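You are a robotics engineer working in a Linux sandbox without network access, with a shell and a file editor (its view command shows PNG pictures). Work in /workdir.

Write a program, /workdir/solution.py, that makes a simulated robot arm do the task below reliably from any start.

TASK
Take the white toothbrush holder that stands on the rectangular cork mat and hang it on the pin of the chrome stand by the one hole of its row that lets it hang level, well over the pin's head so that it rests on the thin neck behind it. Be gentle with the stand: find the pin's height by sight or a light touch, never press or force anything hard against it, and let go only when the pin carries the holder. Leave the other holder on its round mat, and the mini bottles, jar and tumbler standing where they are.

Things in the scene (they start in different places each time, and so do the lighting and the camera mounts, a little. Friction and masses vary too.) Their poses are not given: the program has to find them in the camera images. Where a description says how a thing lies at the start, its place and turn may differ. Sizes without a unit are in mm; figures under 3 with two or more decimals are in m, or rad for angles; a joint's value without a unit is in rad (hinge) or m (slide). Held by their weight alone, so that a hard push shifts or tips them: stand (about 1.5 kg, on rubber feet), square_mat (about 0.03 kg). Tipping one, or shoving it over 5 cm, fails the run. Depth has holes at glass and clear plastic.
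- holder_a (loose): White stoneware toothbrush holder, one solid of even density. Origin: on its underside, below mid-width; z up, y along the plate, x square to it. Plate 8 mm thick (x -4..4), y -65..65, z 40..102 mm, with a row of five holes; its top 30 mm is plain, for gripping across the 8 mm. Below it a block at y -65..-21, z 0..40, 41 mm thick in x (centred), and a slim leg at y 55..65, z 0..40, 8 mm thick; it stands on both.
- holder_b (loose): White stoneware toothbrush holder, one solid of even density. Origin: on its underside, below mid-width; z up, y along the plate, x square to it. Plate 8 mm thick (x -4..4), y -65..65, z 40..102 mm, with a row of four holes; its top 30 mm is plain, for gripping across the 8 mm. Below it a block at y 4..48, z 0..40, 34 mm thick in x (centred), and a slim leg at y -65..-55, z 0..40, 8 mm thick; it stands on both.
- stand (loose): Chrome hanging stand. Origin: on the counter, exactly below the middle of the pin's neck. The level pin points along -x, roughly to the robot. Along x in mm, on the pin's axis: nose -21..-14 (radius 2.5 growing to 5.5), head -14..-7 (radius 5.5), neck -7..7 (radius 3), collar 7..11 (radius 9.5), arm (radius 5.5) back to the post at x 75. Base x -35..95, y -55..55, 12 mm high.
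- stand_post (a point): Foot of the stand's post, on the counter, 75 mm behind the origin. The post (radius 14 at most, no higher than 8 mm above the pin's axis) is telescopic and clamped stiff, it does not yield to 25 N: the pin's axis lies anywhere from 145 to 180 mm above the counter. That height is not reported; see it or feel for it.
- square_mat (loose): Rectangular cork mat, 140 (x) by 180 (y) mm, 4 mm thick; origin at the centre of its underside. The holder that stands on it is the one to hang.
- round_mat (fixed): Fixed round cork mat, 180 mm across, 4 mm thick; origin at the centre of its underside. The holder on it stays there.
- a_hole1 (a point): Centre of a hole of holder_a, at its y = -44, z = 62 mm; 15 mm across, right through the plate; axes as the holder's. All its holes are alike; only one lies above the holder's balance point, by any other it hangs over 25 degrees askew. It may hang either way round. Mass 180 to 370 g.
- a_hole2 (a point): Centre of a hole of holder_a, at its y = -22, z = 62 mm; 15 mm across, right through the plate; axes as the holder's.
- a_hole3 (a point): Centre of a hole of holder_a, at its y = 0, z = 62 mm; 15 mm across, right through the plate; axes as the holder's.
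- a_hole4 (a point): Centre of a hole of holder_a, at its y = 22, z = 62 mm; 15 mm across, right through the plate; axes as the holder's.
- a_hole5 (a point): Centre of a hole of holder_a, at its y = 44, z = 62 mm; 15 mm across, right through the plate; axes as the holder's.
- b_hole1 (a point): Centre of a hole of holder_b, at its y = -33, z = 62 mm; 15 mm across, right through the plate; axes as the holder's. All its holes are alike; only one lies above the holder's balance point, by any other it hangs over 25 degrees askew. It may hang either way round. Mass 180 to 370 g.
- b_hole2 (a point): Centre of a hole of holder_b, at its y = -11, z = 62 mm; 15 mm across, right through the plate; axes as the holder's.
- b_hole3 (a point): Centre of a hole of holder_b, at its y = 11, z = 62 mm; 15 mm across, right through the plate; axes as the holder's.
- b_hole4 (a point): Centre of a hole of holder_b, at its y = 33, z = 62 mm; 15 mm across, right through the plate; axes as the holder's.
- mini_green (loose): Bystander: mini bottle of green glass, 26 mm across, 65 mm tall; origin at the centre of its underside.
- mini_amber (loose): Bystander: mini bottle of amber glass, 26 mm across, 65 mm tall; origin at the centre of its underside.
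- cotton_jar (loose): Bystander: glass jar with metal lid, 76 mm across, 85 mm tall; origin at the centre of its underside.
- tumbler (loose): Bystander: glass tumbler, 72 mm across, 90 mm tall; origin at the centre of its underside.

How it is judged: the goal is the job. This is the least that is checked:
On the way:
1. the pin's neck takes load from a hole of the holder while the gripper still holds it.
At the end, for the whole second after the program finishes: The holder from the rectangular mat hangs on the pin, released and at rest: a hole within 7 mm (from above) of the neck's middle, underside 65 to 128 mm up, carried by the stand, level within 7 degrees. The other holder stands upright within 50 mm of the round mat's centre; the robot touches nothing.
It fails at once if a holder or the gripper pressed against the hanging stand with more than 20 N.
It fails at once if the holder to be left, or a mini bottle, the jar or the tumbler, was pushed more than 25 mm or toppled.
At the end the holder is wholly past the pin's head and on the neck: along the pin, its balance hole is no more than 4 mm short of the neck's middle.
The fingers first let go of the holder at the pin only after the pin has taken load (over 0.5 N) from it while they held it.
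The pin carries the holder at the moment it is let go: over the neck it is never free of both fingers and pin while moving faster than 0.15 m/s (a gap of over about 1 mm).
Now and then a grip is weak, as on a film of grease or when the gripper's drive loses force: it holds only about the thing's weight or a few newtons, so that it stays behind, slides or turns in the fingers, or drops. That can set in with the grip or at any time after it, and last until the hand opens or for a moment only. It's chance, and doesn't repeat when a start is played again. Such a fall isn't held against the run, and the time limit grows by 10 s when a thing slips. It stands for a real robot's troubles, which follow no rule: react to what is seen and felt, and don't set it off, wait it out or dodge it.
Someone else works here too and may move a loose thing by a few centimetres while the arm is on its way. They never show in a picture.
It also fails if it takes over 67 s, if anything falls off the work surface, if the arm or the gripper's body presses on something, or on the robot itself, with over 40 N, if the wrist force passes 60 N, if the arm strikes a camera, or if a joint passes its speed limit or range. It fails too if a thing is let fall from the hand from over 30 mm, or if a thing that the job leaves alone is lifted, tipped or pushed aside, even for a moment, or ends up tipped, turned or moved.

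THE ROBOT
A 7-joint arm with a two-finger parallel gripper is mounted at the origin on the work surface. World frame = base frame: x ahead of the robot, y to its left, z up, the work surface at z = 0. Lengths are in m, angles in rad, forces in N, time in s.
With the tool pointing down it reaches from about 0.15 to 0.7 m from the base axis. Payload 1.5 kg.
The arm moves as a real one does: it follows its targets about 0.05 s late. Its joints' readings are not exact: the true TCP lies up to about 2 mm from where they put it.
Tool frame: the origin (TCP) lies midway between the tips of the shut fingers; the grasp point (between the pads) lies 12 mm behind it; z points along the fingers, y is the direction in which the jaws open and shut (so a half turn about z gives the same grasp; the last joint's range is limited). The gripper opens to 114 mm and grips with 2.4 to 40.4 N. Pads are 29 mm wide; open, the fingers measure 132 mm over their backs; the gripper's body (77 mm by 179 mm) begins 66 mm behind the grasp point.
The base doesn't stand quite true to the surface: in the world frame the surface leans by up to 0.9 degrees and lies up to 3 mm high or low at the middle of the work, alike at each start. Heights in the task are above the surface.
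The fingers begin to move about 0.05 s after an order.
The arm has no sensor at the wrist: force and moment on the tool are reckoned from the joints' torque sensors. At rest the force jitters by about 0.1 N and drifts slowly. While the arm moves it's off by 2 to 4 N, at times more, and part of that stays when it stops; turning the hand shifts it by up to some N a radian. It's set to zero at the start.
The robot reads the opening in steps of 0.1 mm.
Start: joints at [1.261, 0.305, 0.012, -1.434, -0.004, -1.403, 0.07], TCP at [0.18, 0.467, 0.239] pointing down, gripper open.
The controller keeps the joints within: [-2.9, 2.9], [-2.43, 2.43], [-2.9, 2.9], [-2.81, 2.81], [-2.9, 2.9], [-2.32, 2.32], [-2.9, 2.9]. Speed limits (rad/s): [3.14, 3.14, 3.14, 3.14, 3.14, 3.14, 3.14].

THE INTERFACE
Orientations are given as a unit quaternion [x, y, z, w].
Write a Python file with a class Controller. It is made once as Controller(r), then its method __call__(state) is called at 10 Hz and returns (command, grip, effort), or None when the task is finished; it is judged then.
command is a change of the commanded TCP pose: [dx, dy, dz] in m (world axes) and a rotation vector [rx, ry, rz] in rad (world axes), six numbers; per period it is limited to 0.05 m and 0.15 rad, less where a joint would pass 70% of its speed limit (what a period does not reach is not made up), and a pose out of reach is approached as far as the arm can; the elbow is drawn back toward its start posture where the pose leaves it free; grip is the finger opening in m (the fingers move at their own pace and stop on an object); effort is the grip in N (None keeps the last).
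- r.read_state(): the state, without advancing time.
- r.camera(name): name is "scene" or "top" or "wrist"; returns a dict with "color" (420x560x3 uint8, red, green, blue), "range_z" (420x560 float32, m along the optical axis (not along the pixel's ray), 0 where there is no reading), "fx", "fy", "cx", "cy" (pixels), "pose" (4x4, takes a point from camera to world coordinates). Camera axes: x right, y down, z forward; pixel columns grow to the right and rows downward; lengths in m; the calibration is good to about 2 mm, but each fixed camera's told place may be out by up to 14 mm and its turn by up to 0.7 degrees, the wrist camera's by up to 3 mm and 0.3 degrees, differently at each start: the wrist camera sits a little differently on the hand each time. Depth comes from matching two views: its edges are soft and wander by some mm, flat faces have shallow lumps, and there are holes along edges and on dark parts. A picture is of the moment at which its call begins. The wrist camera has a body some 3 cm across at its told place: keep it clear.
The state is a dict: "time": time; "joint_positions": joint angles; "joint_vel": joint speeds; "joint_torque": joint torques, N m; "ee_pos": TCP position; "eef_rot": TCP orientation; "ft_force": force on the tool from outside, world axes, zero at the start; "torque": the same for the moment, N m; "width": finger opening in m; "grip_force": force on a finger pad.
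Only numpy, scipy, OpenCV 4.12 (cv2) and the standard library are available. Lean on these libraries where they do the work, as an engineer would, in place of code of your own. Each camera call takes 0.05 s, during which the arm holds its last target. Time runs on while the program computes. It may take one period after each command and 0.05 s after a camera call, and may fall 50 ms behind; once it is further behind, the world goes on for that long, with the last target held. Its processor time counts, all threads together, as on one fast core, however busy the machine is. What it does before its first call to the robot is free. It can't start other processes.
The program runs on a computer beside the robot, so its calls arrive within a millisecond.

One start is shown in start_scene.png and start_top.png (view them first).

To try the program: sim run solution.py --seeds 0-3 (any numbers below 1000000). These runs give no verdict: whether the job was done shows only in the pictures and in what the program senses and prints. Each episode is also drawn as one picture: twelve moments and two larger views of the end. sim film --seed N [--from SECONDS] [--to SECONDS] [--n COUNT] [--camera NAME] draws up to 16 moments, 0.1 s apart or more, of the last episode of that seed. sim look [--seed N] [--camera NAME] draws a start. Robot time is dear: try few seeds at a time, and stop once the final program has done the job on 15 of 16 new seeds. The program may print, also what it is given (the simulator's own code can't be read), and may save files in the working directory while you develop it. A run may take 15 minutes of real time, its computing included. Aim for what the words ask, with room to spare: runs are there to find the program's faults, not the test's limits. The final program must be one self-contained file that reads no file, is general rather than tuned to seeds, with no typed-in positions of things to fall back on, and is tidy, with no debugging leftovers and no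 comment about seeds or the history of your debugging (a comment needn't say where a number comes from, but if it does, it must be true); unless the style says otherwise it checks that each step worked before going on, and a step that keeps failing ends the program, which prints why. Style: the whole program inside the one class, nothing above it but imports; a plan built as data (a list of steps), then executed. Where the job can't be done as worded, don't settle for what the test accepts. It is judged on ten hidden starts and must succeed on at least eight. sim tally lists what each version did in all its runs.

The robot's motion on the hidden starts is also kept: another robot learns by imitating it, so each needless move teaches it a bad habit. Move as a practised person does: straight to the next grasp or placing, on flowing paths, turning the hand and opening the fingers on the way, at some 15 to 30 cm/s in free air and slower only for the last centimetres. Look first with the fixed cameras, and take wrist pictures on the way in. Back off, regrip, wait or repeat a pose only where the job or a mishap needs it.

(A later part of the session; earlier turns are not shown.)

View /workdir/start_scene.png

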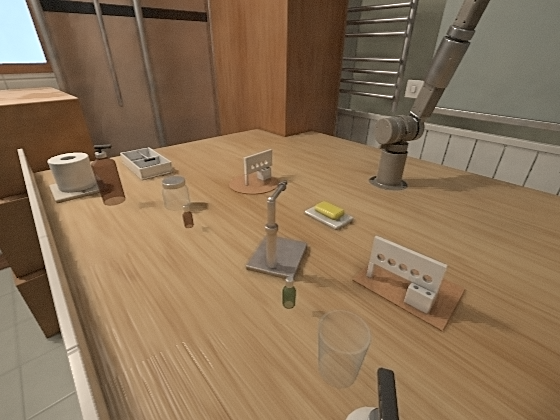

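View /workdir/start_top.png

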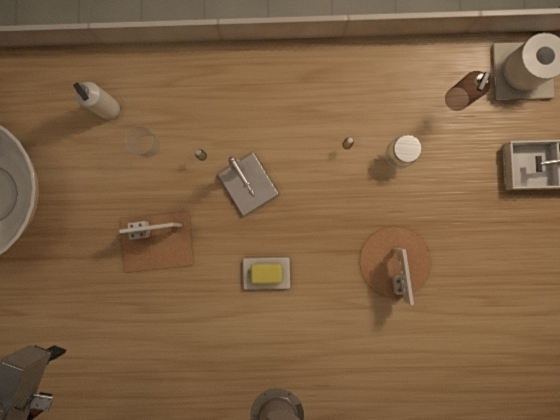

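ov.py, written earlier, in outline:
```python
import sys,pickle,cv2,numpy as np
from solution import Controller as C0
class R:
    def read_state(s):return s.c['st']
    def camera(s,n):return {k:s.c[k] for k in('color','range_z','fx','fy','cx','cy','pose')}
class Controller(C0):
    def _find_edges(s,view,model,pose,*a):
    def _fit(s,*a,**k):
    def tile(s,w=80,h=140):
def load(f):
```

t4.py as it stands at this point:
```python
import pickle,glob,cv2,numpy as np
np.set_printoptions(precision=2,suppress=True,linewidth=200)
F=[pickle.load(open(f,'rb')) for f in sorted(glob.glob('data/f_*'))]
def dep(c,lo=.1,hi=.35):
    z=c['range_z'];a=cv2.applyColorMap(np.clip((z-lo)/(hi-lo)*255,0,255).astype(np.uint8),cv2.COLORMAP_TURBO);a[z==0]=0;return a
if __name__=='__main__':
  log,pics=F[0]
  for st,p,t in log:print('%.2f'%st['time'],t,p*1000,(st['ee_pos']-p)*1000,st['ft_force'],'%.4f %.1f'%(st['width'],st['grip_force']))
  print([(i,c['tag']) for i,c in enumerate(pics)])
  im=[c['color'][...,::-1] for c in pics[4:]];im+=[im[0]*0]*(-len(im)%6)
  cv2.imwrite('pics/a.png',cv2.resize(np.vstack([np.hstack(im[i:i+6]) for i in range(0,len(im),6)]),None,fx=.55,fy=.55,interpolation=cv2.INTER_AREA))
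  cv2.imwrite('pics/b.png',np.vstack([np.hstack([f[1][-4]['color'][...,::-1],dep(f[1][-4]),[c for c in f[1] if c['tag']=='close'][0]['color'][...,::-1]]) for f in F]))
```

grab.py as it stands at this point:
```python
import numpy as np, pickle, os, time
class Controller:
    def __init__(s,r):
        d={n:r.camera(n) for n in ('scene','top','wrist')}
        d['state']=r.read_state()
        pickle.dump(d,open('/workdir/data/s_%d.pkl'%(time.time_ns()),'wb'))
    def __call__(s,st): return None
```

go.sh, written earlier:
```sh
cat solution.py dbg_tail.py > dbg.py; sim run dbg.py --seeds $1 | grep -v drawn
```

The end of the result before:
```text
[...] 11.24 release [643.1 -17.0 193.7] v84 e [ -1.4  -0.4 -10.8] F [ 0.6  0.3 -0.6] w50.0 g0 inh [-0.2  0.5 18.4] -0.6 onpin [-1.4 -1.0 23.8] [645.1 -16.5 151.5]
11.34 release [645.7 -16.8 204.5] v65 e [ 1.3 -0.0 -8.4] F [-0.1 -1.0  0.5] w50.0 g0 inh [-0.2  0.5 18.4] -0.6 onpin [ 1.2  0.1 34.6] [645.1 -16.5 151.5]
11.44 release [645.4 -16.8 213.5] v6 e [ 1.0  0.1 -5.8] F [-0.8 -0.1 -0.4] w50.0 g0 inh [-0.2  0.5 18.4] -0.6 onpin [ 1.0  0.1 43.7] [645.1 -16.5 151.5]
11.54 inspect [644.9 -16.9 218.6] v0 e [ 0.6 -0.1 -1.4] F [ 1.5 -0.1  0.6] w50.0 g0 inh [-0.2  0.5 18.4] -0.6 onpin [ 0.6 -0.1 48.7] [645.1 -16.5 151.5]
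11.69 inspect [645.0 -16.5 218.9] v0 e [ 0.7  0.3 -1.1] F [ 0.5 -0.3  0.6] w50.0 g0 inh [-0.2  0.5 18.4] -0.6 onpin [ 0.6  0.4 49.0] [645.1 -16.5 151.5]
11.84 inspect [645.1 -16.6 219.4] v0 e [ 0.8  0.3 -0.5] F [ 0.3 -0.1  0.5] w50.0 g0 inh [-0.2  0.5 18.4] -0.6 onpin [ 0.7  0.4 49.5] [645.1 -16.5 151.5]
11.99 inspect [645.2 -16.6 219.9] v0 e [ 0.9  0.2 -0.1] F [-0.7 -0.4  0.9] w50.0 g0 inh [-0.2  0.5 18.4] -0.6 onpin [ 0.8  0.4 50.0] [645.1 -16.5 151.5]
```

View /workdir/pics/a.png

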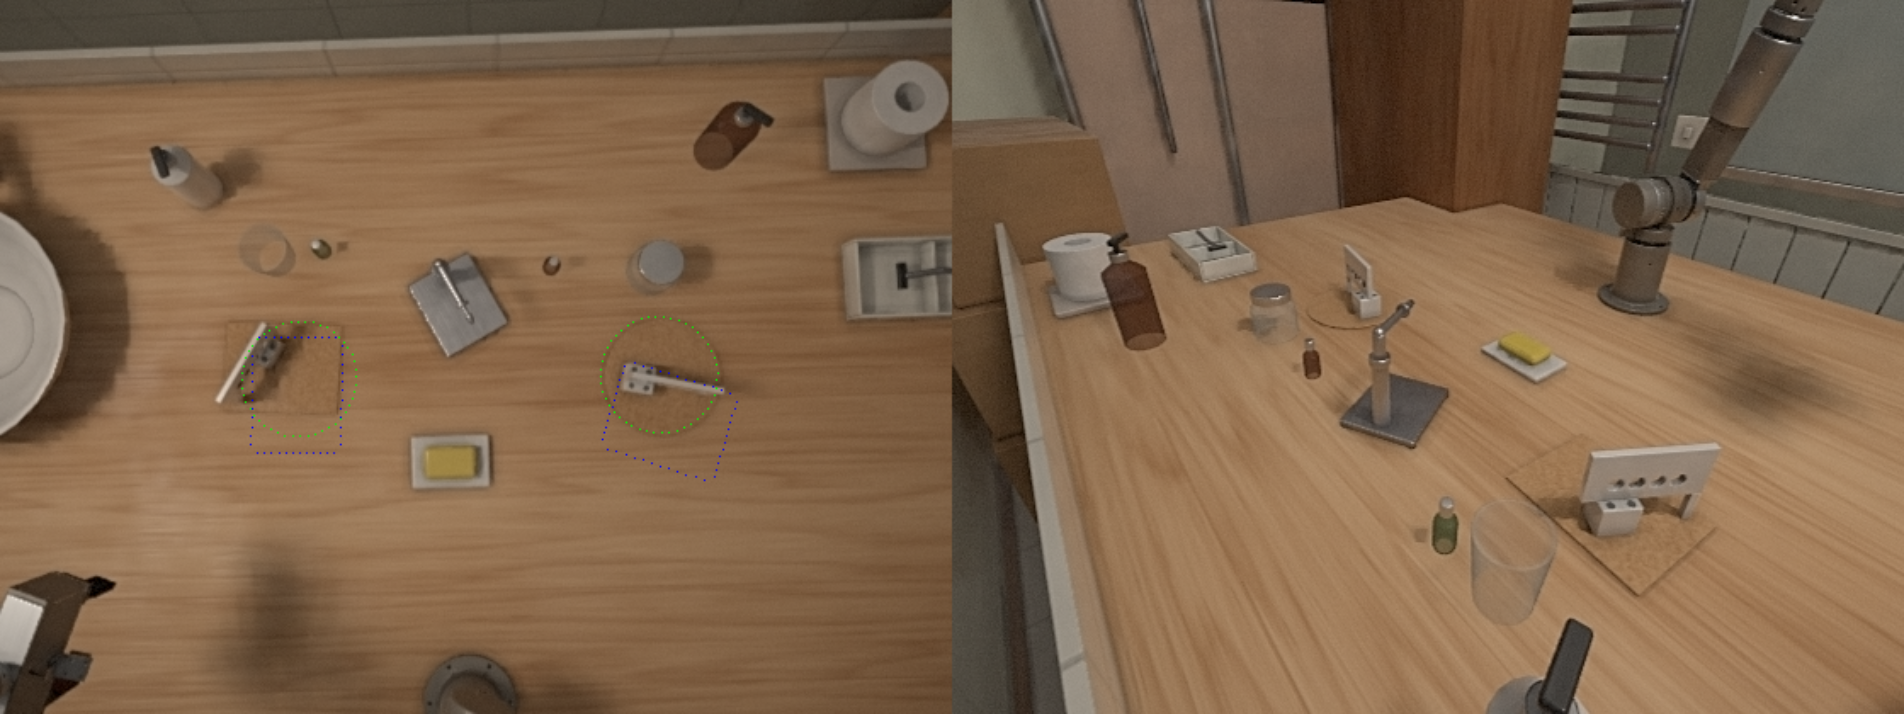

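```bash
cd /workdir; cat > ft.py <<'E'
from ov import *
import glob
L=[]
for f in sorted(glob.glob('old/s_*')+glob.glob('data/s_*')):
    d=pickle.load(open(f,'rb'));L.append((f[-9:],[dict(d['wrist'],st=d['state'])]))
for f in sorted(glob.glob('data/r_*.pkl.000')):P=pickle.load(open(f,'rb'));L.append((f,[P[2],P[3],P[5],P[-1]]))
for f,cs in L:
  o=[]
  for c in cs:
    r=R();r.c=c;C=Controller(r);v=C._look('wrist');x,y,z=cv2.split(v.in_tool);w=c['st']['width']/2
    for sg in(-1,1):
        m=(v.range_z>0)&(abs(x)<.02)&(z<.015)&(z>-.03)&(sg*y>w-.005)&(sg*y<w+.02)&C._smooth(v)
        if m.sum()>20:o.append(np.round([np.percentile(z[m],99.5)*1e3,np.percentile(x[m&(z>-.02)],90)*1e3],1))
  print(f,*o)
c=L[-1][1][-1];from t4 import dep
r=R();r.c=c;C=Controller(r);v=C._look('wrist');z=v.in_tool[...,2]
a=cv2.applyColorMap(np.clip((z+.03)/.04*255,0,255).astype(np.uint8),cv2.COLORMAP_TURBO);a[v.range_z==0]=0
cv2.imwrite('pics/a.png',cv2.resize(np.hstack([c['color'][210:380,220:480,::-1],a[210:380,220:480]]),None,fx=3.5,fy=3.5,interpolation=0))
E
python3 ft.py; sim run grab.py --seeds 200-223 | tail -1
```

View /workdir/pics/a.png

```text
94558.pkl [-10.7  14.6] [-6.  13.1]
11983.pkl [-6.4 11.9] [-4.9 11. ]
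95582.pkl [-7.7 13.7] [-6.3 13.6]
18778.pkl [-6.5 12.4] [-5.2 11.7]
67625.pkl [-9.4 12.1] [-5.1 11.3]
04547.pkl [-6.8 15.8] [-3.7 14.3]
41755.pkl [-8.6 13.6] [-6.8 12.9]
26544.pkl [-6.5 14.7] [-4.1 14.2]
83659.pkl [-6.6 13.6] [-6.2 13.5]
data/r_20748075943.pkl.000 [-7.3 12.6] [-4.  11.6] [-11.6  13.1] [-5.3 12.7] [-12.9  12.8] [-3.7 12.7] [-4.6 18.4] [-9.3 18.3]
data/r_20748077735.pkl.000 [-8.  13.1] [-7.9 12.4] [-11.6  13.3] [-7.4 12.7] [-10.4  13.1] [-9.3 13. ] [-9.7 18.5] [-12.3  17.5]
data/r_20748085132.pkl.000 [-8.2 13.9] [-6.8 13.2] [-10.2  14.1] [-10.6  14.3] [-11.5  14.1] [-9.8 14. ] [-8.1 18.5] [-15.6  18.2]
data/r_20748393146.pkl.000 [-9.1 14.7] [-7.4 14.1] [-9.2 14.8] [-9.9 14.9] [-6.2 15. ] [-9.7 14.9] [-6.2 18.3] [-14.1  18.3]
data/r_21167039670.pkl.000 [-5.6 15.1] [-1.5 13.9] [-6.6 15.2] [-4.  14.6] [-7.  15.1] [-4.1 14.5] [-3.9 15.1] [-11.7  15.1]
24 run
```

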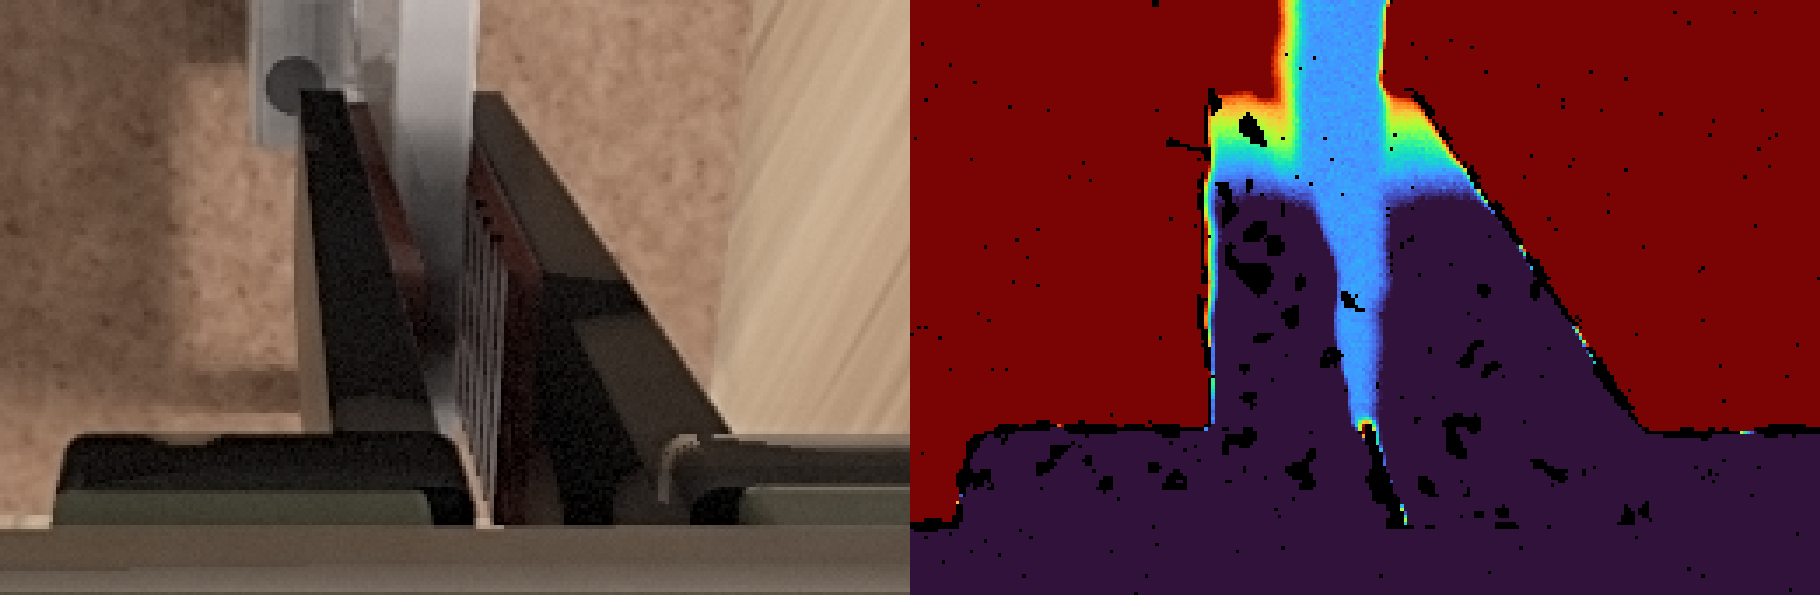

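```bash
cd /workdir; cat > ft.py <<'E'
from ov import *
import glob
L=[]
for f in sorted(glob.glob('old/s_*')+glob.glob('data/s_*')):
    d=pickle.load(open(f,'rb'));L.append((f[-9:],dict(d['wrist'],st=d['state'])))
for f in sorted(glob.glob('data/r_*.pkl.000')):P=pickle.load(open(f,'rb'));L.append((f,P[2]))
O=[]
for f,c in L:
    r=R();r.c=c;C=Controller(r);v=C._look('wrist');x,y,z=cv2.split(v.in_tool);w=c['st']['width']/2
    T=np.linalg.inv(v.tool)@v.pose;eye=T[:3,3]
    def hit(u,row,X):
        d=np.c_[(u-v.cx)/v.fx,(row-v.cy)/v.fy,np.ones(len(u))]@T[:3,:3].T;return eye[2]+d[:,2]*(X-eye[0])/d[:,0]
    body=(v.range_z>0)&(z<-.08)&(z>-.1)&(x>.03)
    X=np.median(x[body]);near=(v.range_z>0)&(v.range_z<.14)&(x>.033)
    near=cv2.medianBlur(near.astype(np.uint8),5)>0
    zb=np.median(hit(np.arange(560),near.argmax(0),X))
    zp=np.percentile(z[near&(v.range_z>0)&C._smooth(v)],99)
    m=(v.range_z>0)&(abs(x)<.02)&(z<-.01)&(z>-.04)&(abs(y)>w+.002)&(abs(y)<w+.008)
    Xf=np.median(x[m&(x>.008)])
    out=[]
    for sg in(-1,1):
        p=C._project(v,C._apply(v.tool,[(Xf,sg*(w+.005),0)]))[0];u=int(p[0]);g=v.color[int(p[1])-14:int(p[1])+14,u-1:u+2].astype(float).mean((1,2));k=np.argmin(np.diff(g))+.5+int(p[1])-14
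        out.append(hit(np.array([u]),np.array([k]),Xf)[0])
    O.append(np.array([X,zb,zp,Xf,*out])*1e3);print(f,O[-1])
O=np.array(O);print(O.mean(0),O.std(0));t=O[:,4:].mean(1);print((t-O[:,1]).mean(),(t-O[:,1]).std(),(t-O[:,2]).mean(),(t-O[:,2]).std())
E
python3 ft.py
```

```text
numpy/_core/fromnumeric.py:3860: RuntimeWarning: Mean of empty slice.
  return _methods._mean(a, axis=axis, dtype=dtype,
numpy/_core/_methods.py:144: RuntimeWarning: invalid value encountered in divide
  ret = ret.dtype.type(ret / rcount)
Traceback (most recent call last):
  File "/workdir/ft.py", line 17, in <module>
    zp=np.percentile(z[near&(v.range_z>0)&C._smooth(v)],99)
IndexError: index -1 is out of bounds for axis 0 with size 0
```

```bash
cd /workdir && cat -n solution.py | sed -n 1,480p
```

```bash
cd /workdir && cat -n solution.py | sed -n 480,960p
```

```bash
cd /workdir && ls . data old; cat ov.py sv.py q4.py ft.py go.sh dbg_tail.py
```

```text
     1	from collections import Counter, deque
     2	from types import SimpleNamespace
     3	
     4	import cv2
     5	import numpy as np
     6	from scipy.interpolate import BSpline
     7	from scipy.optimize import least_squares
     8	from scipy.spatial.transform import Rotation
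     9	
    10	
    11	class Controller:
    12	    """Hangs the holder from the rectangular mat on the stand's pin by its balance hole.
    13	
    14	    The fixed cameras say which holder to take and roughly where things are. On the way
    15	    in, models of the holder and of the pin are fitted to the wrist camera's pictures.
    16	    Hole and pin are measured by that one camera, so its mounting error cancels.
    17	
    18	    Poses are 4x4 matrices. The pin's frame is the stand's, raised to the pin's axis.
    19	    Steps are generators that yield one command per period.
    20	    """
    21	
    22	    class Failed(Exception):
    23	        """A step did not work."""
    24	
    25	    class Slipping(Failed):
    26	        """The holder is still in the fingers, but not firmly."""
    27	
    28	    class Lost(Failed):
    29	        """The holder has left the fingers."""
    30	
    31	    PERIOD = 0.1
    32	    PICTURE_TIME = 0.05
    33	    LAG = 0.055
    34	    REACH = 0.8
    35	    MAX_TRIES = 6
    36	
    37	    # Holders: boxes as (low corner, high corner) and the y of each hole.
    38	    PLATE = ((-0.004, -0.065, 0.040), (0.004, 0.065, 0.102))
    39	    HOLDERS = (
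    40	        dict(block=((-0.0205, -0.065, 0), (0.0205, -0.021, 0.040)),
    41	             leg=((-0.004, 0.055, 0), (0.004, 0.065, 0.040)),
    42	             holes=(-0.044, -0.022, 0, 0.022, 0.044)),
    43	        dict(block=((-0.017, 0.004, 0), (0.017, 0.048, 0.040)),
    44	             leg=((-0.004, -0.065, 0), (0.004, -0.055, 0.040)),
    45	             holes=(-0.033, -0.011, 0.011, 0.033)),
    46	    )
    47	    HOLE_Z, HOLE_RADIUS, PLATE_TOP = 0.062, 0.0075, 0.102
    48	    MAT_SIZE, MAT_RADIUS, MAT_TOP = (0.140, 0.180), 0.090, 0.004
    49	
    50	    # Stand: the pin's profile as (x, radius) from the nose to the post, and the base.
    51	    PIN = np.array([(-21, 0), (-21, 2.5), (-14, 5.5), (-7, 5.5), (-7, 3), (7, 3), (7, 9.5),
    52	                    (11, 9.5), (11, 5.5), (75, 5.5)]) / 1000
    53	    PIN_HEIGHTS, NECK_RADIUS = (0.145, 0.180), 0.003
    54	    BASE_SIZE, BASE_CENTRE_X, BASE_TOP = (0.130, 0.110), 0.030, 0.012
    55	
    56	    FINGERTIP_Z = 0.084     # on the holder: a deep grip that still clears the pin's collar
    57	    OPENING, EFFORT = 0.05, 40.0
    58	    FRONT, GATE = -0.09, -0.032     # along the pin: where the hole lines up, where it slows
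    59	
    60	    def __init__(self, r):
    61	        cv2.setNumThreads(1)
    62	        self.r = r
    63	        self.kinds = [self._holder_model(**spec) for spec in self.HOLDERS]
    64	        self.pin_model = SimpleNamespace(distance=self._pin_distance, misfit=self._pin_distance,
    65	                                         edges=self._pin_edges)
    66	        self.state = r.read_state()
    67	        self.tool = self.reference = self._tool(self.state)
    68	        self.last_step, self.cycle = np.zeros(6), self.PERIOD
    69	        self.forces = deque(maxlen=6)
    70	        self.opening = self.OPENING
    71	        self.up = self.counter = self.overview = self.room = None
    72	        self.kind = self.holder = self.held = self.pin = self.half_turn = None
    73	        self.seen_at = -np.inf
    74	        self.weak_periods = self.sliding_periods = 0
    75	
    76	        # If a step fails, its mending steps are done and the plan goes on from "resume".
    77	        self.plan = [
    78	            dict(do=self._survey, mend=[], resume=self._survey),
    79	            dict(do=self._reach, mend=[self._look_for_holder], resume=self._reach),
    80	            dict(do=self._grip, mend=[self._look_for_holder], resume=self._reach),
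    81	            dict(do=self._carry, mend=[self._look_for_pin], resume=self._carry),
    82	            dict(do=self._thread, mend=[self._withdraw], resume=self._thread),
    83	            dict(do=self._seat, mend=[self._withdraw], resume=self._thread),
    84	            dict(do=self._release, mend=[], resume=self._release),
    85	            dict(do=self._inspect, mend=[], resume=self._inspect),
    86	        ]
    87	        self.mishaps = {
    88	            self.Slipping: dict(mend=[self._set_down], resume=self._reach),
    89	            self.Lost: dict(mend=[self._look_for_holder], resume=self._reach),
    90	        }
    91	        self.commands = self._execute()
    92	
    93	    def __call__(self, state):
    94	        self.state, self.tool = state, self._tool(state)
    95	        self.forces.append(state["ft_force"])
    96	        self.weak_periods = 0 if state["grip_force"] > self.EFFORT / 2 else self.weak_periods + 1
    97	        self.cycle = self.PERIOD
    98	        command = next(self.commands, None)
    99	        return None if command is None else (command, self.opening, self.EFFORT)
   100	
   101	    def _execute(self):
   102	        todo, failures = deque(self.plan), Counter()
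   103	        while todo:
   104	            step = todo.popleft()
   105	            name = step["do"].__name__.strip("_")
   106	            try:
   107	                yield from step["do"]()
   108	            except self.Failed as why:
   109	                print(f"{self.state['time']:.1f} s: {name}: {why}")
   110	                failures[name] += 1
   111	                if failures[name] == self.MAX_TRIES:
   112	                    print(f"giving up: {name} has failed {self.MAX_TRIES} times")
   113	                    return
   114	                remedy = self.mishaps.get(type(why), step)
   115	                index = [planned["do"] for planned in self.plan].index(remedy["resume"])
   116	                todo = deque([dict(self.plan[index], do=do) for do in remedy["mend"]]
   117	                             + self.plan[index:])
   118	
   119	    # --------------------------------------------------------------------- steps
   120	
   121	    def _survey(self):
   122	        """Finds the holder to take and the stand with the fixed cameras."""
   123	        yield self._drive(self.reference)
   124	        top, scene, wrist = (self._look(name) for name in ("top", "scene", "wrist"))
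   125	        normal = np.r_[-wrist.plane[:2], 1]
   126	        self.up = normal / np.linalg.norm(normal)
   127	        self.pin = self._find_stand(top, scene)
   128	        self.holder = self._find_holder(top, scene)
   129	        self.overview, self.room = top, self._map_room(top)
   130	
   131	    def _reach(self):
   132	        """Brings the open fingers down over the plate, above the balance hole."""
   133	        self.opening, self.seen_at = self.OPENING, -np.inf
   134	        start = self.reference[:3, 3]
   135	        straddling = self._straddling()
   136	        yaw = self._yaw(self.reference) if straddling else self._choose_grasp()
   137	        if self._to_stand(self.holder[:3, 3]) < 0.09:
   138	            yield self._drive(self.reference)
   139	            raise self.Failed("the holder stands too near the stand for the hand")
   140	
   141	        def route():
   142	            y = self.kind.hole[1] if self.kind else 0
   143	            goal = self._hand_down(self._apply(self.holder, (0, y, self.FINGERTIP_Z)),
   144	                                   self._nearest(self._yaw(self.holder) + np.pi / 2, yaw))
   145	            end = goal[:3, 3]
   146	            above = np.clip((start - end) @ self.up, 0.06, 0.15) * self.up
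   147	            via = [] if straddling else [end + above, end + above / 2.5]
   148	            return [start, *via, end], goal
   149	
   150	        def watch(remaining, astray):
   151	            if remaining < 0.2 and (remaining > 0.012 or not self._fresh()):
   152	                self._track_holder(self._look("wrist"), 0.1)
   153	            if not self._fresh():
   154	                return 0.08
   155	            return 0.035 if astray > 0.008 else 0
   156	
   157	        yield from self._glide(route, watch, turn=(0, 0.7))
   158	
   159	    def _grip(self):
   160	        """Shuts the fingers on the plate and measures how it sits in them."""
   161	        self.opening = 0.0
   162	        for _ in range(12):
   163	            yield self._drive(self.reference, in_contact=self.state["width"] < 0.02)
   164	            if self.state["grip_force"] > 0.8 * self.EFFORT:
   165	                break
   166	        else:
   167	            raise self.Failed("the fingers do not grip firmly")
   168	        if not 0.006 < self.state["width"] < 0.011:
   169	            raise self.Failed(f"the fingers stopped at {self.state['width'] * 1000:.1f} mm")
   170	        self.held = np.linalg.inv(self.tool) @ self.holder
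   171	        held = self._see_held(self._look("wrist"))
   172	        if held is None:
   173	            raise self.Failed("the holder is not seen in the fingers")
   174	        self.held, self.sliding_periods = held, 0
   175	
   176	    def _carry(self):
   177	        """Lifts the holder and swings it round until its hole faces the pin's nose."""
   178	        start, yaw = self.reference[:3, 3], self._yaw(self.reference)
   179	        facing = self._yaw(self.reference @ self.held) + self._choose_hang(yaw) - yaw
   180	        self.half_turn = self._nearest(0, facing - self._yaw(self.pin))
   181	        self.seen_at = -np.inf
   182	
   183	        def route():
   184	            goal = self._hang_pose(self.GATE)
   185	            x, y, z = self._unapply(self.pin, start)
   186	            end = self._unapply(self.pin, goal[:3, 3])
   187	            corners = [(x, y, end[2])] if z < end[2] else []
   188	            if x > self.FRONT:
   189	                corners.append((self.FRONT, np.clip(y, -0.13, 0.13), end[2]))
   190	            corners += [end + (self.FRONT - self.GATE, 0, 0), end - (0.02, 0, 0), end]
   191	            return [start, *self._apply(self.pin, corners)], goal
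   192	
   193	        def watch(remaining, astray):
   194	            # A picture halts the arm for an instant, so none is taken at full speed.
   195	            if remaining < 0.13:
   196	                self._track_pin(self._track_held())
   197	            elif np.linalg.norm(self.tool[:3, 3] - start) < 0.025 or self.weak_periods:
   198	                self._track_held()
   199	            self._check_firm(near_pin=remaining < 0.07)
   200	            if not self._fresh():
   201	                return 0.04
   202	            return 0.015 if astray > 0.004 else 0
   203	
   204	        yield from self._glide(route, watch, turn=(0.15, 0.8), end_speed=0.03)
   205	
   206	    def _thread(self):
   207	        """Slides the hole over the pin's head to the middle of the neck."""
   208	        x, pin, rest = self.GATE, self.pin, np.median(self.forces, axis=0)
   209	        for _ in range(30):
   210	            entered = x > self.GATE + 0.006
   211	            hole = self._hole_on_pin(self.tool)
   212	            if not entered:
   213	                self._check_firm(near_pin=True)
   214	                pin = self.pin
   215	            elif np.linalg.norm(self.pin[:3, 3] - pin[:3, 3]) > 0.003:
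   216	                raise self.Failed("the stand moved")
   217	            resistance = -self._push(rest) @ self.pin[:3, 0]
   218	            if entered and resistance > (3 if x - hole[0] > 0.005 else 5):
   219	                raise self.Failed("the plate met the pin")
   220	            if x == 0 and hole[0] > -0.003:
   221	                return
   222	            if entered or (self._fresh() and np.hypot(*hole[1:]) < 0.0015):
   223	                x = min(x + np.clip(-x / 2, 0.002, 0.004), 0)
   224	            yield self._drive(self._toward(self._hang_pose(x)), in_contact=x > -0.02)
   225	            self._track_pin(self._track_held())
   226	        raise self.Failed("the hole did not get over the head")
   227	
   228	    def _seat(self):
   229	        """Lowers the holder until the neck takes its weight."""
   230	        rest, start = np.median(self.forces, axis=0), self._hang_pose(0)
   231	        play = self.HOLE_RADIUS - self.NECK_RADIUS
   232	        drop = 0.0
   233	        while drop < play + 0.006:
   234	            drop += 0.0015 if drop < play - 0.002 else 0.0005
   235	            yield self._drive(self._pose(-drop * self.up) @ start, in_contact=True)
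   236	            self._track_pin(self._track_held())
   237	            along, _, height = self._hole_on_pin(self.tool)
   238	            load = self._push(rest) @ self.up
   239	
   240	            # In a weak grip the force stays low: the hand goes on down, the holder does not.
   241	            carried = load > 3.2 or (load > 1 and drop + height > 0.003)
   242	            if carried and height < 0.0015 - play and abs(along) < 0.0035:
   243	                return
   244	            if load > 8:
   245	                raise self.Failed("the holder rests on the pin, but not on its neck")
   246	        raise self.Failed("the pin took no load")
   247	
   248	    def _release(self):
   249	        """Lets go and rises, once the fingers are too wide to brush the holder."""
   250	        self.opening = self.OPENING
   251	        for _ in range(10):
   252	            yield self._drive(self.reference, in_contact=True)
   253	            if self.state["width"] > 0.028:
   254	                break
   255	        else:
   256	            raise self.Failed("the fingers do not open")
   257	        yield from self._go(self._pose(0.055 * self.up) @ self.reference, end_speed=0.05)
   258	
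   259	    def _inspect(self):
   260	        """Checks that the holder hangs still and level on the neck."""
   261	        recent = deque(maxlen=3)
   262	        for _ in range(30):
   263	            recent.append(self._see_hanging(self._look("wrist")))
   264	            if len(recent) == 3 and (np.ptp(recent, axis=0) < (0.0008, 0.001, 0.015)).all():
   265	                break
   266	            yield self._drive(self.reference)
   267	        else:
   268	            raise self.Failed("the holder keeps swinging")
   269	        along, height, tilt = np.mean(recent, axis=0)
   270	        report = (f"{along * 1000:.1f} mm from the neck's middle, its hole {-height * 1000:.1f} mm "
   271	                  f"below the pin's axis, {np.degrees(tilt):.1f} degrees off level")
   272	        if abs(along) > 0.004 or abs(tilt) > np.radians(7):
   273	            raise self.Failed(f"the holder hangs badly: {report}")
   274	        print(f"{self.state['time']:.1f} s: the holder hangs {report}")
   275	
   276	    # ------------------------------------------------------------- mending steps
   277	
   278	    def _look_for_holder(self):
   279	        """Rises with open fingers until the wrist camera finds the holder standing."""
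   280	        self.opening, self.seen_at = self.OPENING, -np.inf
   281	        rise = self._pose((0.33 - self.reference[2, 3]) * self.up)
   282	        for command in self._go(rise @ self.reference, cruise=0.2):
   283	            yield command
   284	            self._track_holder(self._look("wrist"), 0.13)
   285	            clear = self.tool[2, 3] > self.holder[2, 3] + self.PLATE_TOP + 0.025
   286	            if self._fresh() and (clear or self._straddling()):
   287	                return
   288	        raise self.Failed("the holder is not seen standing upright")
   289	
   290	    def _look_for_pin(self):
   291	        """Rises for a wider view of the stand."""
   292	        self.seen_at = -np.inf
   293	        rise = self._pose((self.pin[2, 3] + 0.09 - self.reference[2, 3]) * self.up)
   294	        yield from self._go(rise @ self.reference)
   295	        self._track_pin(self._track_held())
   296	        if not self._fresh():
   297	            raise self.Failed("the pin is not seen")
   298	
   299	    def _withdraw(self):
   300	        """Backs the holder off the pin."""
   301	        x = self._hole_on_pin(self.reference)[0]
   302	        if x > -0.01:
   303	            yield from self._go(self._hang_pose(x), cruise=0.02)
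   304	        back = self._pose((self.GATE - 0.012 - x) * self.pin[:3, 0])
   305	        yield from self._go(back @ self.reference, cruise=0.05)
   306	        self._track_pin(self._track_held())
   307	
   308	    def _set_down(self):
   309	        """Stands the holder on the nearest free spot and lets go, to grip it afresh."""
   310	        start, rest = self.reference[:3, 3], np.median(self.forces, axis=0)
   311	        coast = 2 * self.last_step[:3] * (1, 1, 0)
   312	        spot = self._level_pose(self._raised(self.counter, self._free_spot(coast), self.MAT_TOP),
   313	                                self._yaw(self.holder))
   314	
   315	        def route():
   316	            goal = spot @ np.linalg.inv(self.held)
   317	            return [start, start + coast, (*goal[:2, 3], start[2]), goal[:3, 3]], goal
   318	
   319	        def watch(remaining, _):
   320	            if remaining < 0.05 or self.state["width"] < 0.004:
   321	                self._track_held()
   322	            return 0
   323	
   324	        for command in self._glide(route, watch, end_speed=0.04,
   325	                                   stride=np.linalg.norm(coast) / 2):
   326	            yield command
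   327	            if self._push(rest) @ self.up > 8:
   328	                break
   329	        self.holder, self.opening = self.tool @ self.held, self.OPENING
   330	        for _ in range(4):
   331	            yield self._drive(self.reference, in_contact=True)
   332	
   333	    # ------------------------------------------------------------ goals and checks
   334	
   335	    @staticmethod
   336	    def _nearest(yaw, to):
   337	        """The one of yaw's half turns that is nearest to another angle."""
   338	        return yaw + np.pi * np.round((to - yaw) / np.pi)
   339	
   340	    def _hand_down(self, position, yaw):
   341	        return self._level_pose(position, yaw) @ self._pose(rotvec=(np.pi, 0, 0))
   342	
   343	    def _hand_yaws(self, pose):
   344	        """The hand's yaws, square to a pose's x axis, that the last joint allows there."""
   345	        bearing = np.arctan2(pose[1, 3], pose[0, 3])
   346	        yaws = self._nearest(self._yaw(pose) + np.pi / 2, bearing) + np.pi * np.arange(-1, 2)
   347	        return yaws[np.abs(yaws - bearing) < 2.45]
   348	
   349	    def _choose_hang(self, yaw):
   350	        return min(self._hand_yaws(self.pin), key=lambda hang: abs(hang - yaw))
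   351	
   352	    def _choose_grasp(self):
   353	        now = self._yaw(self.reference)
   354	        return min(self._hand_yaws(self.holder),
   355	                   key=lambda yaw: abs(yaw - now) + abs(self._choose_hang(yaw) - yaw))
   356	
   357	    def _hang_pose(self, x):
   358	        """The tool's pose that holds the holder level, its hole at x on the pin's axis."""
   359	        return (self.pin @ self._pose((x, 0, 0), (0, 0, self.half_turn))
   360	                @ self._pose(-self.kind.hole) @ np.linalg.inv(self.held))
   361	
   362	    def _hole_on_pin(self, tool):
   363	        return self._unapply(self.pin, self._apply(tool @ self.held, self.kind.hole))
   364	
   365	    def _push(self, rest):
   366	        """The force on the hand over and above an earlier, unloaded reading."""
   367	        return (self.forces[-1] + self.forces[-2]) / 2 - rest
   368	
   369	    def _fresh(self):
   370	        """Whether the wrist camera has just seen the thing that the hand is making for."""
   371	        return self.state["time"] - self.seen_at < 0.5
   372	
   373	    def _track_holder(self, view, radius):
   374	        found = self._see_holder(view, self.holder[:2, 3], radius)
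   375	        if found:
   376	            (self.kind, self.holder), self.seen_at = found, self.state["time"]
   377	
   378	    def _track_pin(self, view):
   379	        pin = self._see_pin(view)
   380	        if pin is not None:
   381	            self.pin, self.seen_at = self._blend(self.pin, pin), self.state["time"]
   382	
   383	    def _track_held(self):
   384	        """Measures afresh how the holder sits in the fingers; returns the picture."""
   385	        if self.state["width"] < 0.004:
   386	            raise self.Lost("the fingers are empty")
   387	        view = self._look("wrist")
   388	        held = self._see_held(view)
   389	        steady = held is not None and np.linalg.norm(
   390	            self._apply(held, self.kind.hole) - self._apply(self.held, self.kind.hole)) < 0.0012
   391	        self.sliding_periods = 0 if steady else self.sliding_periods + 1
   392	        if held is not None:
   393	            self.held = self._blend(self.held, held)
   394	        self.holder = view.tool @ self.held
   395	        return view
   396	
   397	    def _check_firm(self, near_pin):
   398	        """Allows for a slip that is over, and for a weak grip if the pin is the nearer rest."""
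   399	        depth = self.PLATE_TOP - self._unapply(self.held, np.zeros(3))[2]
   400	        if self.weak_periods >= 2 and not near_pin:
   401	            raise self.Slipping("the grip has gone weak")
   402	        if self.sliding_periods >= 3 or depth < 0.01 or abs(self.held[2, 1]) > 0.2:
   403	            raise self.Slipping("the holder slides in the fingers")
   404	
   405	    def _straddling(self):
   406	        """Whether the standing holder's plate is between the open fingers."""
   407	        x, y, z = self._unapply(self.holder, self.reference[:3, 3])
   408	        return abs(x) < 0.012 and abs(y) < 0.065 and z < self.PLATE_TOP + 0.01
   409	
   410	    def _to_stand(self, points):
   411	        """The distance, seen from above, to the pin and its arm."""
   412	        x, y, _ = self._unapply(self.pin, points).T
   413	        return np.hypot(x - np.clip(x, self.PIN[0, 0], self.PIN[-1, 0]), y)
   414	
   415	    def _free_spot(self, coast):
   416	        """The nearest place where the holder can stand and the hand keeps off the stand."""
   417	        ticks = np.arange(-0.25, 0.251, 0.01)
   418	        shifts = np.stack(np.meshgrid(ticks, ticks), -1).reshape(-1, 2)
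   419	        spots = (self.tool @ self.held)[:2, 3] + shifts
   420	        footprint = spots[:, None] + np.linspace(-0.05, 0.05, 5)[:, None] * self.holder[:2, 1]
   421	        pixels = self._project(self.overview, self._raised(self.overview.plane, footprint, 0))
   422	        to_stand = self._to_stand(self.tool[:3, 3] + np.pad(shifts, ((0, 0), (0, 1))))
   423	        free = ((self._sample(self.room, pixels).min(1) > 0.045) & (to_stand > 0.125)
   424	                & (np.abs(np.linalg.norm(spots, axis=1) - 0.47) < 0.21))
   425	        return spots[np.argmin(np.linalg.norm(shifts - coast[:2], axis=1) + ~free)]
   426	
   427	    def _blend(self, old, new):
   428	        """Averages out noise, but follows a real move at once."""
   429	        change = self._difference(new, old)
   430	        if np.linalg.norm(change[:3]) > 0.0015 or np.linalg.norm(change[3:]) > 0.02:
   431	            return new
   432	        return self._shifted(old, change / 2)
   433	
   434	    # -------------------------------------------------------------------- motion
   435	
   436	    def _drive(self, target, in_contact=False):
   437	        """The command that moves on to target. In free air it trims the arm's steady error."""
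   438	        step = self._difference(target, self.reference)
   439	        error = (self._difference(self.reference, self.tool)
   440	                 - self.LAG / self.PERIOD * self.last_step)
   441	
   442	        # Error along the motion, or while the speed changes, is mostly lag: leave it out.
   443	        for part in (slice(0, 3), slice(3, 6)):
   444	            moving = self.last_step[part]
   445	            error[part] -= moving * (moving @ error[part]) / (moving @ moving + 0.004 ** 2)
   446	        even = np.exp(-np.sum((step - self.last_step)[:3] ** 2) / 0.003 ** 2)
   447	        trim = 0 if in_contact else 0.15 * even * np.clip(error, -0.002, 0.002)
   448	        self.reference, self.last_step = target, step
   449	        return step + trim
   450	
   451	    def _toward(self, target, limit=0.006):
   452	        """A small move from the present reference toward a pose."""
   453	        change = self._difference(target, self.reference)
   454	        share = min(1, limit / max(np.linalg.norm(change[:3]), 1e-9),
   455	                    0.05 / max(np.linalg.norm(change[3:]), 1e-9))
   456	        return self._shifted(self.reference, share * change)
   457	
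   458	    def _go(self, goal, **options):
   459	        """Glides to a fixed pose in a straight line."""
   460	        points = [self.reference[:3, 3], goal[:3, 3]]
   461	        return self._glide(lambda: (points, goal), **options)
   462	
   463	    def _glide(self, route, watch=None, turn=(0, 1), end_speed=0.02, cruise=0.26, stride=0.0):
   464	        """Follows a spline whose goal may change on the way.
   465	
   466	        route() gives the control points and the goal pose. The hand turns over the share
   467	        of the path given by turn. watch(remaining, astray) is called every period and gives
   468	        the distance from the goal at which to wait. stride is the last period's advance.
   469	        """
   470	        start, u, waited = self.reference, 0.0, 0
   471	        remaining, astray = self._path(start, *route(), turn).arc[-1], 0.0
   472	        while True:
   473	            wait_at = watch(remaining, astray) if watch else 0
   474	            path = self._path(start, *route(), turn)
   475	            offset = self._difference(self.reference, path.pose_at(u))
   476	            astray = np.linalg.norm(offset[:3])
   477	            closing = min(0.45, 0.012 / max(astray, 1e-9))
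   478	            done = np.interp(u, path.knots, path.arc)
   479	            free = max(path.arc[-1] - done - wait_at, 0)
   480	            waited = waited + 1 if free < 1e-4 else 0
```

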